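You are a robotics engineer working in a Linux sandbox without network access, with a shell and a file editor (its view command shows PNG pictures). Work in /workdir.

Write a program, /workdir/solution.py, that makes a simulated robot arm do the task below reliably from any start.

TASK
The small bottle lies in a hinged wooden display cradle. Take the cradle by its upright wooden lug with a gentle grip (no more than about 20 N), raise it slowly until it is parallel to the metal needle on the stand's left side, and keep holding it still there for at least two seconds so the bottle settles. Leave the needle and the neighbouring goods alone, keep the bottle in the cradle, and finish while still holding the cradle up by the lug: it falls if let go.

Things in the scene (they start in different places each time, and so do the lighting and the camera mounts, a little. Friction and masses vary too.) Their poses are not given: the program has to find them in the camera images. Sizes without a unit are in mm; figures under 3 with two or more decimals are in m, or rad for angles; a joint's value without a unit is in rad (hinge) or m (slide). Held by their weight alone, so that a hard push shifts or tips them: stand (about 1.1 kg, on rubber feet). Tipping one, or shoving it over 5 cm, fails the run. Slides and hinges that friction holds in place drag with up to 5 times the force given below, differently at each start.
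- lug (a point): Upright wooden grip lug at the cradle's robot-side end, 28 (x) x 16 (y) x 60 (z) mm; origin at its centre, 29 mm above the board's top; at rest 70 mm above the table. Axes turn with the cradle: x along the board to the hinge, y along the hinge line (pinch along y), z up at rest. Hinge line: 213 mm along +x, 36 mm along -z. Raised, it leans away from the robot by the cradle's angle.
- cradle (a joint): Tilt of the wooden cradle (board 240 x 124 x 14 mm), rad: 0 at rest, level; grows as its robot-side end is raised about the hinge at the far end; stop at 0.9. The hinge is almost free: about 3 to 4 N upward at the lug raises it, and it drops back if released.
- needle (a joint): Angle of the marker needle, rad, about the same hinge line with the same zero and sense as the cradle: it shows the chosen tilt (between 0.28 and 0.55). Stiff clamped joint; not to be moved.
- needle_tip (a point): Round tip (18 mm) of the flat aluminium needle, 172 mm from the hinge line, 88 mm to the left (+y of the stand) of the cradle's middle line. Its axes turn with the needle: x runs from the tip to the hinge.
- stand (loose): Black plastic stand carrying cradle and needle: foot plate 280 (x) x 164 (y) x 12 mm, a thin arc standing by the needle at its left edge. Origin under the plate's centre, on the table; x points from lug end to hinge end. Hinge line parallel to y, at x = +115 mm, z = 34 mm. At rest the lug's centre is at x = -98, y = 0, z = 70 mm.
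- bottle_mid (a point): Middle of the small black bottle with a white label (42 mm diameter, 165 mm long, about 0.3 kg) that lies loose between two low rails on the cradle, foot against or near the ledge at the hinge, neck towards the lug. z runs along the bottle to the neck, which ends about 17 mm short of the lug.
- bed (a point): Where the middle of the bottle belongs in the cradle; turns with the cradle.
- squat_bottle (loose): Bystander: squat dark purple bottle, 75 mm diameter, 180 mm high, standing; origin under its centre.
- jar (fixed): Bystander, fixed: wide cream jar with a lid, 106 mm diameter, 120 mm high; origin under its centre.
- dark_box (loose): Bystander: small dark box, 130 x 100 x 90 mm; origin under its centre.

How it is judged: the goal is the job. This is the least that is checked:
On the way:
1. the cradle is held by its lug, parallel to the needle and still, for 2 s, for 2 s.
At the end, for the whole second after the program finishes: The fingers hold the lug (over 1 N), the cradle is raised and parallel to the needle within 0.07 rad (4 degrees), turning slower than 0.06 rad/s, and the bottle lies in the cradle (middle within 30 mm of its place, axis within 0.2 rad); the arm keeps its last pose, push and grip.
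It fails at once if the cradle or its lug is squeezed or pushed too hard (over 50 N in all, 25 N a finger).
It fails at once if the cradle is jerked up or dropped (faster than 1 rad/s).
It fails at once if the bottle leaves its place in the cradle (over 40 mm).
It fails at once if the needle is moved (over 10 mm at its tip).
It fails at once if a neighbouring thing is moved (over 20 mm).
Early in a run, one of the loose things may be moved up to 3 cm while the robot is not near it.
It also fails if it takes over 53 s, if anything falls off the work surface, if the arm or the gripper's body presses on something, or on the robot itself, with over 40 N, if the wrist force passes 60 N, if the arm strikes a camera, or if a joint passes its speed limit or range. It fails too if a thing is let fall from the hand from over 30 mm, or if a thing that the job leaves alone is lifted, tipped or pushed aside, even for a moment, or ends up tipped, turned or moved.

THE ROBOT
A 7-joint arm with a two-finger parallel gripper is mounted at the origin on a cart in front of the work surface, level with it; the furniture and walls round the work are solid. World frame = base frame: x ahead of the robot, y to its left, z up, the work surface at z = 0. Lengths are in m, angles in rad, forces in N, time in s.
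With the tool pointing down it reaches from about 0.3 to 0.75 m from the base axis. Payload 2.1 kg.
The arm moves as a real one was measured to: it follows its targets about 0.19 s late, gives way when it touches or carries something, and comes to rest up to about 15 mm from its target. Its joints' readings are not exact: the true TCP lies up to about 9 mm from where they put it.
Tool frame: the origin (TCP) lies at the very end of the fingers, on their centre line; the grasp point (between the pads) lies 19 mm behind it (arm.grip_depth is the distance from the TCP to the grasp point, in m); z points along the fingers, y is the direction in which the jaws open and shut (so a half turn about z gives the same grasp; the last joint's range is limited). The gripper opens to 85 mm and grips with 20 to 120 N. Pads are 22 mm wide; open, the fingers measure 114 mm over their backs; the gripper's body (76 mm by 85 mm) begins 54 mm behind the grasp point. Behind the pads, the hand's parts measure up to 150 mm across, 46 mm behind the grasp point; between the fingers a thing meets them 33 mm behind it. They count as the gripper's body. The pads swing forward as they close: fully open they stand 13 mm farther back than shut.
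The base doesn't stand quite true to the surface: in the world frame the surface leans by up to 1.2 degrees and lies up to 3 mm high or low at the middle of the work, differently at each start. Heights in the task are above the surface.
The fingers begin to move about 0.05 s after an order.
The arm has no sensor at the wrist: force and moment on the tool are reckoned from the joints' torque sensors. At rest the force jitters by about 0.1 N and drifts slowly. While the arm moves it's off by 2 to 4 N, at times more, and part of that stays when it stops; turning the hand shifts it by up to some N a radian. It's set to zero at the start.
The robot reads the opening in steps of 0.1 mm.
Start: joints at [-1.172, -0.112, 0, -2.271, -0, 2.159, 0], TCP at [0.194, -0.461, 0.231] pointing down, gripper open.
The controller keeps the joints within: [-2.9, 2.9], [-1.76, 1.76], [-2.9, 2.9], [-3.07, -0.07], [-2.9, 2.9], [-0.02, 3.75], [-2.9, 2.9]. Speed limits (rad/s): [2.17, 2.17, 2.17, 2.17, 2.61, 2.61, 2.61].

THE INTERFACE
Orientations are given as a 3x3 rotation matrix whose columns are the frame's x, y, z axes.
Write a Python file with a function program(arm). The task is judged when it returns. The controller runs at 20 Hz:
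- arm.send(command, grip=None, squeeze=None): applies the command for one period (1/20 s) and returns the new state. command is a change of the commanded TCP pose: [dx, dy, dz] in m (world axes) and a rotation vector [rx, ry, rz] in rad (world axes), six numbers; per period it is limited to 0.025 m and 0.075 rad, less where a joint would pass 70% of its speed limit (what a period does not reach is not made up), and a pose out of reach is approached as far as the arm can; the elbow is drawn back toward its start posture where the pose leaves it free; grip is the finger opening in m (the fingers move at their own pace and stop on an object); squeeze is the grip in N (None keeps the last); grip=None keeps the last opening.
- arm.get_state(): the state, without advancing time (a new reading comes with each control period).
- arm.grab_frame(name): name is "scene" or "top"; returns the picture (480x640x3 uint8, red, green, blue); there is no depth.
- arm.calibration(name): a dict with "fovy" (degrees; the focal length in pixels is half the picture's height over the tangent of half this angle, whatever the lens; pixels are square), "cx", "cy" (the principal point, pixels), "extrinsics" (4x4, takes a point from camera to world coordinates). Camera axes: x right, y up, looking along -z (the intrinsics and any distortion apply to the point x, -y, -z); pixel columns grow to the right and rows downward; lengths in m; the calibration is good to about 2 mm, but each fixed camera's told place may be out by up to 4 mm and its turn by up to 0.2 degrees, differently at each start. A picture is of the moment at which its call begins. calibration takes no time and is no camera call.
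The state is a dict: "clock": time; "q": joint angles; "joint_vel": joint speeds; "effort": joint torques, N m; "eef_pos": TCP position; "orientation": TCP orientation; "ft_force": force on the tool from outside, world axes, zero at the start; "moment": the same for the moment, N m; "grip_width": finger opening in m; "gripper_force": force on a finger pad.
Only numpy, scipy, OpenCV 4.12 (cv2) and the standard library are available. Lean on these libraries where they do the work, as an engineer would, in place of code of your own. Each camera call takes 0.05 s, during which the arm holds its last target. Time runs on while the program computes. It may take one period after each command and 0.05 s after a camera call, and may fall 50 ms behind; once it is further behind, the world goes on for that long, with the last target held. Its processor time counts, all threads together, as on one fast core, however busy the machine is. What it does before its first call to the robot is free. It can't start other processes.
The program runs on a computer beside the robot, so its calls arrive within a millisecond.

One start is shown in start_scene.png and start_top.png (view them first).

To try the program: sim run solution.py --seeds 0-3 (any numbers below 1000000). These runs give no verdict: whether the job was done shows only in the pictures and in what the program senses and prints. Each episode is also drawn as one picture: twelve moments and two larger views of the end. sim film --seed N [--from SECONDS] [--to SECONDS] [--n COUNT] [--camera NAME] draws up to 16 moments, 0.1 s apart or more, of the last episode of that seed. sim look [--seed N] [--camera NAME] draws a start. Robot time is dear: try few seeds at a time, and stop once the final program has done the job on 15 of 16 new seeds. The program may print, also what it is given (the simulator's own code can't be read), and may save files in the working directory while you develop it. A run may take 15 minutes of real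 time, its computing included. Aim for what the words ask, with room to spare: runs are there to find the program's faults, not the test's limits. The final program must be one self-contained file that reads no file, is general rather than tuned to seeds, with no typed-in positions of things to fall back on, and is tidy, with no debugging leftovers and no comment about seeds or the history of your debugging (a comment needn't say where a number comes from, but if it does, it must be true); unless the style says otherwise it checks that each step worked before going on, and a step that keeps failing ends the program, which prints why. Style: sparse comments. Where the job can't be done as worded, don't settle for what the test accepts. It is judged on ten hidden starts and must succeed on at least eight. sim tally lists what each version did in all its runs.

View /workdir/start_scene.png

View /workdir/start_top.png

```bash
cd /workdir; ls -la; sim --help; sim run --help; sim look --help; sim film --help; nproc; python3 -c "import cv2,scipy;print(cv2.__version__,scipy.__version__)"
```

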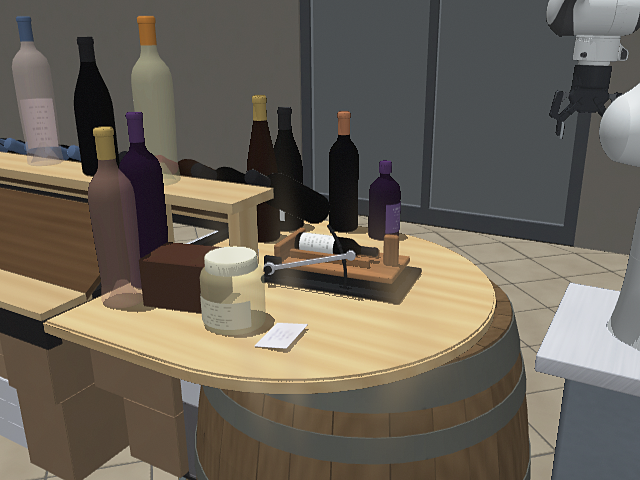

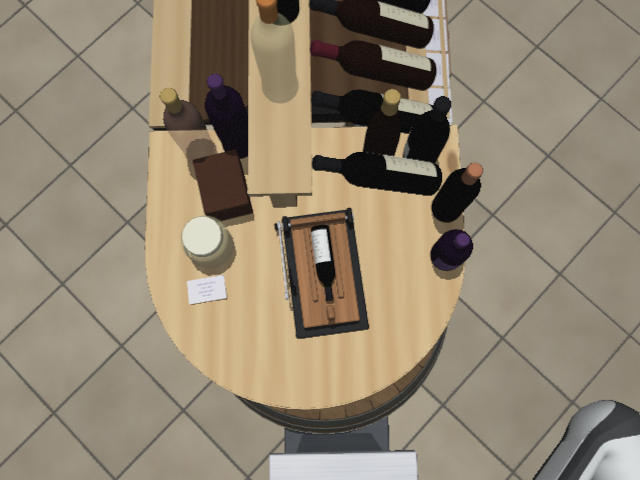

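```text
total 792
drwxr-xr-x  3 agent agent   4096 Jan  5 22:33 .
drwxr-xr-x 23 root  root    4096 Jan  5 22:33 ..
drwxr-xr-x  2 agent agent   4096 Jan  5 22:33 pics
-rw-r--r--  1 agent agent 388101 Jan  1  1970 start_scene.png
-rw-r--r--  1 agent agent 406441 Jan  1  1970 start_top.png
usage: sim [-h] {run,look,film,tally} ...

positional arguments:
  {run,look,film,tally}

options:
  -h, --help            show this help message and exit
usage: sim run [-h] [--seeds SEEDS] [--film] program

positional arguments:
  program

options:
  -h, --help     show this help message and exit
  --seeds SEEDS
  --film
usage: sim look [-h] [--seed SEED] [--camera CAMERA]

options:
  -h, --help       show this help message and exit
  --seed SEED
  --camera CAMERA
usage: sim film [-h] [--seed SEED] [--from START] [--to STOP] [--n N]
                [--camera CAMERA]

options:
  -h, --help       show this help message and exit
  --seed SEED
  --from START
  --to STOP
  --n N
  --camera CAMERA
4
4.12.0 1.16.1
```

```bash
cd /workdir; mkdir -p data; cat > cap.py <<'E'
import numpy as np, pickle, os, time
def program(arm):
    d={'state':arm.get_state()}
    for n in('scene','top'):
        d[n]=[arm.grab_frame(n) for _ in range(3)]; d['cal_'+n]=arm.calibration(n)
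    h=abs(hash(d['cal_top']['extrinsics'].tobytes() if hasattr(d['cal_top']['extrinsics'],'tobytes') else str(d['cal_top'])))%10**8
    pickle.dump(d,open(f'data/c{h}.pkl','wb'))
    print('file',h)
    print(d['cal_scene'],d['cal_top'],d['state'])
E
time sim run cap.py --seeds 0-7 | cut -c1-900; ls data pics
```

```text
seed 0: ran (1.6 s)
  peaks (forces smoothed over 0.04 s; joint_speed as a share of its limit): {'wrist_N': 0.11, 'joint_speed': 0.0}
  printed:
    file 6030526
    {'fovy': 43.541442875691196, 'cx': 314.4875635685026, 'cy': 239.35547581867422, 'extrinsics': array([[-0.86846351,  0.12693076, -0.47922824,  0.01722042],
           [-0.49487048, -0.27961907,  0.82274928,  0.99307169],
           [-0.02956917,  0.95168364,  0.30565325,  0.43375262],
           [ 0.        ,  0.        ,  0.        ,  1.        ]])} {'fovy': 43.2952015157015, 'cx': 321.9063634426175, 'cy': 241.37550253879664, 'extrinsics': array([[ 0.00399151,  0.98081355, -0.19490729,  0.36496135],
           [-0.99995601,  0.00226048, -0.00910292,  0.02941516],
           [-0.00848768,  0.19493506,  0.98077943,  1.36329244],
           [ 0.        ,  0.        ,  0.        ,  1.        ]])} {'clock': 0.0, 'q': array([-1.17200715e+00, -1.10172141e-01,  1.37697417e-05, -2.27047137e+00,
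           -1.72863769e-09,  2.15924402e+00,  1.35008807e-05]), 'joint_vel': array([-1.02638748e-03, -8.97397898e-04, -9.04846747e-04, -4.06925472e-05,
            7.90749476e-04,  1.98210845e-03,  2.68238219e-04]), 'effort': array([ -0.14210019, -26.19459908,  -0.21834934,  22.60607388,
             0.58057779,   2.49401822,   0.06438814]), 'eef_pos': array([ 0.19416261, -0.46077527,  0.2307537 ]), 'orientation': array([[ 3.88302772e-01, -9.21531762e-01, -4.11150226e-04],
           [-9.21531250e-01, -3.88302990e-01,  9.71814137e-04],
           [-1.05520846e-03,  1.52965796e-06, -9.99999443e-01]]), 'ft_force': array([0., 0., 0.]), 'moment': array([-0.00215695, -0.0013952 , -0.0032444 ]), 'gripper_force': 0.0, 'grip_width': 0.085428}
seed 1: ran (1.6 s)
  peaks (forces smoothed over 0.04 s; joint_speed as a share of its limit): {'wrist_N': 0.07, 'joint_speed': 0.0}
  printed:
    file 21515083
    {'fovy': 43.541442875691196, 'cx': 314.4875635685026, 'cy': 239.35547581867422, 'extrinsics': array([[-0.85191821,  0.17128942, -0.49486898,  0.03947835],
           [-0.52355896, -0.25871167,  0.81176   ,  1.01610838],
           [ 0.01101752,  0.95064621,  0.31008129,  0.43297784],
           [ 0.        ,  0.        ,  0.        ,  1.        ]])} {'fovy': 43.2952015157015, 'cx': 321.9063634426175, 'cy': 241.37550253879664, 'extrinsics': array([[-0.01902078,  0.98778971, -0.15462761,  0.38925155],
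           [-0.99979963, -0.01782662,  0.00910589,  0.03463337],
           [ 0.00623822,  0.15476983,  0.98793086,  1.36124472],
           [ 0.        ,  0.        ,  0.        ,  1.        ]])} {'clock': 0.0, 'q': array([-1.17199861e+00, -1.10169927e-01,  1.65522370e-06, -2.27047762e+00,
            2.34467868e-06,  2.15926808e+00, -3.78231153e-06]), 'joint_vel': array([-1.01737256e-03,  8.25566375e-05,  1.03375974e-03,  4.76204274e-04,
            7.13344510e-04,  1.00197887e-03,  5.08981990e-04]), 'effort': array([  0.39034491, -26.28067732,   0.3718823 ,  22.60328339,
             0.61446243,   2.4957102 ,   0.06218569]), 'eef_pos': array([ 0.19416302, -0.46077929,  0.23075187]), 'orientation': array([[ 3.88314275e-01, -9.21526919e-01, -4.02061949e-04],
           [-9.21526420e-01, -3.88314484e-01,  9.58712062e-04],
           [-1.03960545e-03, -1.77087099e-06, -9.99999460e-01]]), 'ft_force': array([0., 0., 0.]), 'moment': array([ 0.0032016 , -0.00732512,  0.00216721]), 'gripper_force': 0.0, 'grip_width': 0.085428}
seed 2: ran (1.6 s)
  peaks (forces smoothed over 0.04 s; joint_speed as a share of its limit): {'wrist_N': 0.09, 'joint_speed': 0.0}
  printed:
    file 69603821
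    {'fovy': 43.541442875691196, 'cx': 314.4875635685026, 'cy': 239.35547581867422, 'extrinsics': array([[-0.85692589,  0.15735109, -0.49083466,  0.01151518],
           [-0.51539866, -0.27358603,  0.81210523,  0.98988041],
           [-0.00649986,  0.94888952,  0.31554149,  0.44136602],
           [ 0.        ,  0.        ,  0.        ,  1.        ]])} {'fovy': 43.2952015157015, 'cx': 321.9063634426175, 'cy': 241.37550253879664, 'extrinsics': array([[-0.028593  ,  0.98079855, -0.19291618,  0.34638952],
           [-0.99935462, -0.03224691, -0.01582645,  0.00738076],
           [-0.02174351,  0.19233915,  0.9810876 ,  1.38250444],
           [ 0.        ,  0.        ,  0.        ,  1.        ]])} {'clock': 0.0, 'q': array([-1.17198690e+00, -1.10162976e-01,  7.23826599e-06, -2.27047325e+00,
           -7.13126939e-06,  2.15927416e+00,  2.17656305e-06]), 'joint_vel': array([ 0.00079796,  0.00025795,  0.00065324, -0.00057961,  0.0007472 ,
            0.00031041,  0.0001185 ]), 'effort': array([ -0.26675861, -26.1650698 ,  -0.389123  ,  22.61381155,
             0.58970133,   2.49881599,   0.0263307 ]), 'eef_pos': array([ 0.19417041, -0.46077926,  0.23075091]), 'orientation': array([[ 3.88329540e-01, -9.21520483e-01, -4.08553858e-04],
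           [-9.21519991e-01, -3.88329755e-01,  9.52193659e-04],
           [-1.03611958e-03,  6.72562181e-06, -9.99999463e-01]]), 'ft_force': array([0., 0., 0.]), 'moment': array([ 0.00080631,  0.00420659, -0.00229106]), 'gripper_force': 0.0, 'grip_width': 0.085428}
seed 3: ran (1.6 s)
  peaks (forces smoothed over 0.04 s; joint_speed as a share of its limit): {'wrist_N': 0.07, 'joint_speed': 0.0}
  printed:
    file 79726165
    {'fovy': 43.541442875691196, 'cx': 314.4875635685026, 'cy': 239.35547581867422, 'extrinsics': array([[-0.85253312,  0.15454971, -0.49930118,  0.01341921],
           [-0.52266858, -0.24806395,  0.81564811,  1.00467707],
           [ 0.00219955,  0.95633606,  0.29226101,  0.42625588],
           [ 0.        ,  0.        ,  0.        ,  1.        ]])} {'fovy': 43.2952015157015, 'cx': 321.9063634426175, 'cy': 241.37550253879664, 'extrinsics': array([[-0.01220991,  0.98022637, -0.19750237,  0.33942627],
           [-0.99985234, -0.01435698, -0.00944286,  0.01810402],
           [-0.01209168,  0.19735791,  0.98025693,  1.37196747],
           [ 0.        ,  0.        ,  0.        ,  1.        ]])} {'clock': 0.0, 'q': array([-1.17199508e+00, -1.10192864e-01,  3.13270541e-05, -2.27047877e+00,
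            1.42356787e-05,  2.15926308e+00,  4.83195684e-06]), 'joint_vel': array([ 2.61147982e-04,  4.37098273e-04, -2.60105125e-04, -1.05086821e-03,
           -3.71231857e-04, -6.66603533e-04,  9.22950957e-06]), 'effort': array([ -0.53271542, -26.49006927,  -0.7040526 ,  22.45533502,
             0.58078928,   2.49010922,   0.07260593]), 'eef_pos': array([ 0.19418012, -0.46077257,  0.23076238]), 'orientation': array([[ 3.88330689e-01, -9.21520008e-01, -3.89472286e-04],
           [-9.21519522e-01, -3.88330884e-01,  9.45816010e-04],
           [-1.02283249e-03, -8.38306721e-06, -9.99999477e-01]]), 'ft_force': array([0., 0., 0.]), 'moment': array([-0.00213081, -0.00296221, -0.00452973]), 'gripper_force': 0.0, 'grip_width': 0.085428}
seed 4: ran (1.6 s)
  peaks (forces smoothed over 0.04 s; joint_speed as a share of its limit): {'wrist_N': 0.05, 'joint_speed': 0.0}
  printed:
    file 78214470
    {'fovy': 43.541442875691196, 'cx': 314.4875635685026, 'cy': 239.35547581867422, 'extrinsics': array([[-0.85730098,  0.17871526, -0.48280005,  0.03393069],
           [-0.51446194, -0.26265082,  0.81629863,  1.02015081],
           [ 0.01907719,  0.94819587,  0.317113  ,  0.4508207 ],
           [ 0.        ,  0.        ,  0.        ,  1.        ]])} {'fovy': 43.2952015157015, 'cx': 321.9063634426175, 'cy': 241.37550253879664, 'extrinsics': array([[-7.38390563e-02,  9.79893831e-01, -1.85353376e-01,
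             3.84468590e-01],
           [-9.97269683e-01, -7.27362777e-02,  1.27519799e-02,
             3.64315103e-02],
           [-9.86328220e-04,  1.85788897e-01,  9.82589188e-01,
             1.36070341e+00],
           [ 0.00000000e+00,  0.00000000e+00,  0.00000000e+00,
             1.00000000e+00]])} {'clock': 0.0, 'q': array([-1.17199645e+00, -1.10178468e-01,  4.68774229e-06, -2.27046589e+00,
            4.19548423e-06,  2.15926215e+00, -1.39890175e-05]), 'joint_vel': array([-4.16596152e-04, -1.00317444e-03, -3.32835193e-04,  1.61064315e-04,
            2.97521216e-04, -2.20791227e-07,  2.08907644e-04]), 'effort': array([ 3.09963331e-01, -2.64456746e+01,  2.27860865e-01,  2.25317999e+01,
            5.73120736e-01,  2.52277340e+00,  1.58286920e-02]), 'eef_pos': array([ 0.19416732, -0.46078203,  0.23076093]), 'orientation': array([[ 3.88327513e-01, -9.21521344e-01, -3.95388449e-04],
           [-9.21520858e-01, -3.88327714e-01,  9.45966936e-04],
           [-1.02526901e-03, -2.98628454e-06, -9.99999474e-01]]), 'ft_force': array([0., 0., 0.]), 'moment': array([ 0.00841359, -0.00604299,  0.00903524]), 'gripper_force': 0.0, 'grip_width': 0.085428}
seed 5: ran (1.6 s)
  peaks (forces smoothed over 0.04 s; joint_speed as a share of its limit): {'wrist_N': 0.07, 'joint_speed': 0.0}
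  printed:
    file 29852477
    {'fovy': 43.541442875691196, 'cx': 314.4875635685026, 'cy': 239.35547581867422, 'extrinsics': array([[-0.85115817,  0.13451797, -0.50738022,  0.02317937],
           [-0.52448213, -0.25693619,  0.81172796,  1.01684322],
           [-0.02117234,  0.95702075,  0.28924561,  0.43861778],
           [ 0.        ,  0.        ,  0.        ,  1.        ]])} {'fovy': 43.2952015157015, 'cx': 321.9063634426175, 'cy': 241.37550253879664, 'extrinsics': array([[-0.03639353,  0.97882982, -0.20141425,  0.34282724],
           [-0.99912778, -0.03976843, -0.01273366,  0.0084041 ],
           [-0.02047401,  0.20077515,  0.97942338,  1.38354519],
           [ 0.        ,  0.        ,  0.        ,  1.        ]])} {'clock': 0.0, 'q': array([-1.17199447e+00, -1.10162337e-01,  2.40235010e-06, -2.27048562e+00,
            5.99443728e-06,  2.15925023e+00, -1.67704923e-05]), 'joint_vel': array([-0.00043531, -0.00036441,  0.00105457,  0.00090067,  0.00064084,
           -0.00189628, -0.00053935]), 'effort': array([ -0.18391938, -26.08816509,  -0.28972223,  22.60472308,
             0.5684515 ,   2.49961071,   0.07923945]), 'eef_pos': array([ 0.19416231, -0.46076961,  0.23074289]), 'orientation': array([[ 3.88328869e-01, -9.21520765e-01, -4.12332378e-04],
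           [-9.21520232e-01, -3.88329088e-01,  9.90678624e-04],
           [-1.07305158e-03, -4.73648092e-06, -9.99999424e-01]]), 'ft_force': array([0., 0., 0.]), 'moment': array([-0.00071104,  0.00190324,  0.00305092]), 'gripper_force': 0.0, 'grip_width': 0.085428}
seed 6: ran (1.6 s)
  peaks (forces smoothed over 0.04 s; joint_speed as a share of its limit): {'wrist_N': 0.05, 'joint_speed': 0.0}
  printed:
    file 72191145
    {'fovy': 43.541442875691196, 'cx': 314.4875635685026, 'cy': 239.35547581867422, 'extrinsics': array([[-0.86310793,  0.14695685, -0.48316496,  0.04080035],
           [-0.50491109, -0.27092686,  0.81955075,  1.02245003],
           [-0.01046377,  0.9513161 ,  0.30803926,  0.45975432],
           [ 0.        ,  0.        ,  0.        ,  1.        ]])} {'fovy': 43.2952015157015, 'cx': 321.9063634426175, 'cy': 241.37550253879664, 'extrinsics': array([[ 0.02271772,  0.98487309, -0.17178153,  0.37074745],
           [-0.99972753,  0.02145762, -0.00918898,  0.00814121],
           [-0.00536396,  0.17194347,  0.98509221,  1.38980704],
           [ 0.        ,  0.        ,  0.        ,  1.        ]])} {'clock': 0.0, 'q': array([-1.17200794e+00, -1.10174706e-01,  2.25314377e-06, -2.27047440e+00,
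           -1.00276140e-05,  2.15927266e+00, -1.55467271e-06]), 'joint_vel': array([ 3.68048705e-06, -5.60120802e-04, -6.59627868e-04,  1.58346341e-04,
            2.55334485e-04,  1.45884565e-04,  2.08257416e-05]), 'effort': array([  0.31990686, -26.20106022,   0.239662  ,  22.59729109,
             0.55381011,   2.51010194,   0.0377746 ]), 'eef_pos': array([ 0.1941581 , -0.46078477,  0.23075612]), 'orientation': array([[ 3.88310508e-01, -9.21528504e-01, -4.06714689e-04],
           [-9.21528022e-01, -3.88310721e-01,  9.43105355e-04],
           [-1.02703014e-03,  8.58126289e-06, -9.99999473e-01]]), 'ft_force': array([0., 0., 0.]), 'moment': array([0.00370151, 0.00134702, 0.00171678]), 'gripper_force': 0.0, 'grip_width': 0.085428}
seed 7: ran (1.6 s)
  peaks (forces smoothed over 0.04 s; joint_speed as a share of its limit): {'wrist_N': 0.07, 'joint_speed': 0.0}
  printed:
    file 7241648
    {'fovy': 43.541442875691196, 'cx': 314.4875635685026, 'cy': 239.35547581867422, 'extrinsics': array([[-8.51222348e-01,  1.23516655e-01, -5.10062888e-01,
            -3.01338014e-04],
           [-5.24019606e-01, -2.53201001e-01,  8.13199056e-01,
             9.95961519e-01],
           [-2.87048069e-02,  9.59496164e-01,  2.80255500e-01,
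             4.29788202e-01],
           [ 0.00000000e+00,  0.00000000e+00,  0.00000000e+00,
             1.00000000e+00]])} {'fovy': 43.2952015157015, 'cx': 321.9063634426175, 'cy': 241.37550253879664, 'extrinsics': array([[-0.01655142,  0.98234746, -0.18633172,  0.35587819],
           [-0.99982802, -0.01470165,  0.01130483,  0.02114727],
           [ 0.00836589,  0.18648679,  0.98242185,  1.35288142],
           [ 0.        ,  0.        ,  0.        ,  1.        ]])} {'clock': 0.0, 'q': array([-1.17200479e+00, -1.10163195e-01,  1.45114672e-05, -2.27049110e+00,
            4.23948646e-06,  2.15925365e+00, -2.05533504e-06]), 'joint_vel': array([ 0.00020246, -0.00031559,  0.00103132, -0.00052527,  0.00060783,
            0.00036138, -0.00047548]), 'effort': array([ -0.36139231, -26.19030069,  -0.59437711,  22.65068102,
             0.56858667,   2.45816437,   0.06806589]), 'eef_pos': array([ 0.19416218, -0.46076828,  0.23074114]), 'orientation': array([[ 3.88317778e-01, -9.21525437e-01, -4.15373152e-04],
           [-9.21524904e-01, -3.88318000e-01,  9.90702466e-04],
           [-1.07425439e-03, -1.93067611e-06, -9.99999423e-01]]), 'ft_force': array([0., 0., 0.]), 'moment': array([-0.00451833,  0.00302586,  0.00819725]), 'gripper_force': 0.0, 'grip_width': 0.085428}
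8 run
data:
c21515083.pkl
c29852477.pkl
c6030526.pkl
c69603821.pkl
c72191145.pkl
c7241648.pkl
c78214470.pkl
c79726165.pkl

pics:

real	0m17.288s
user	0m0.028s
sys	0m0.000s
```

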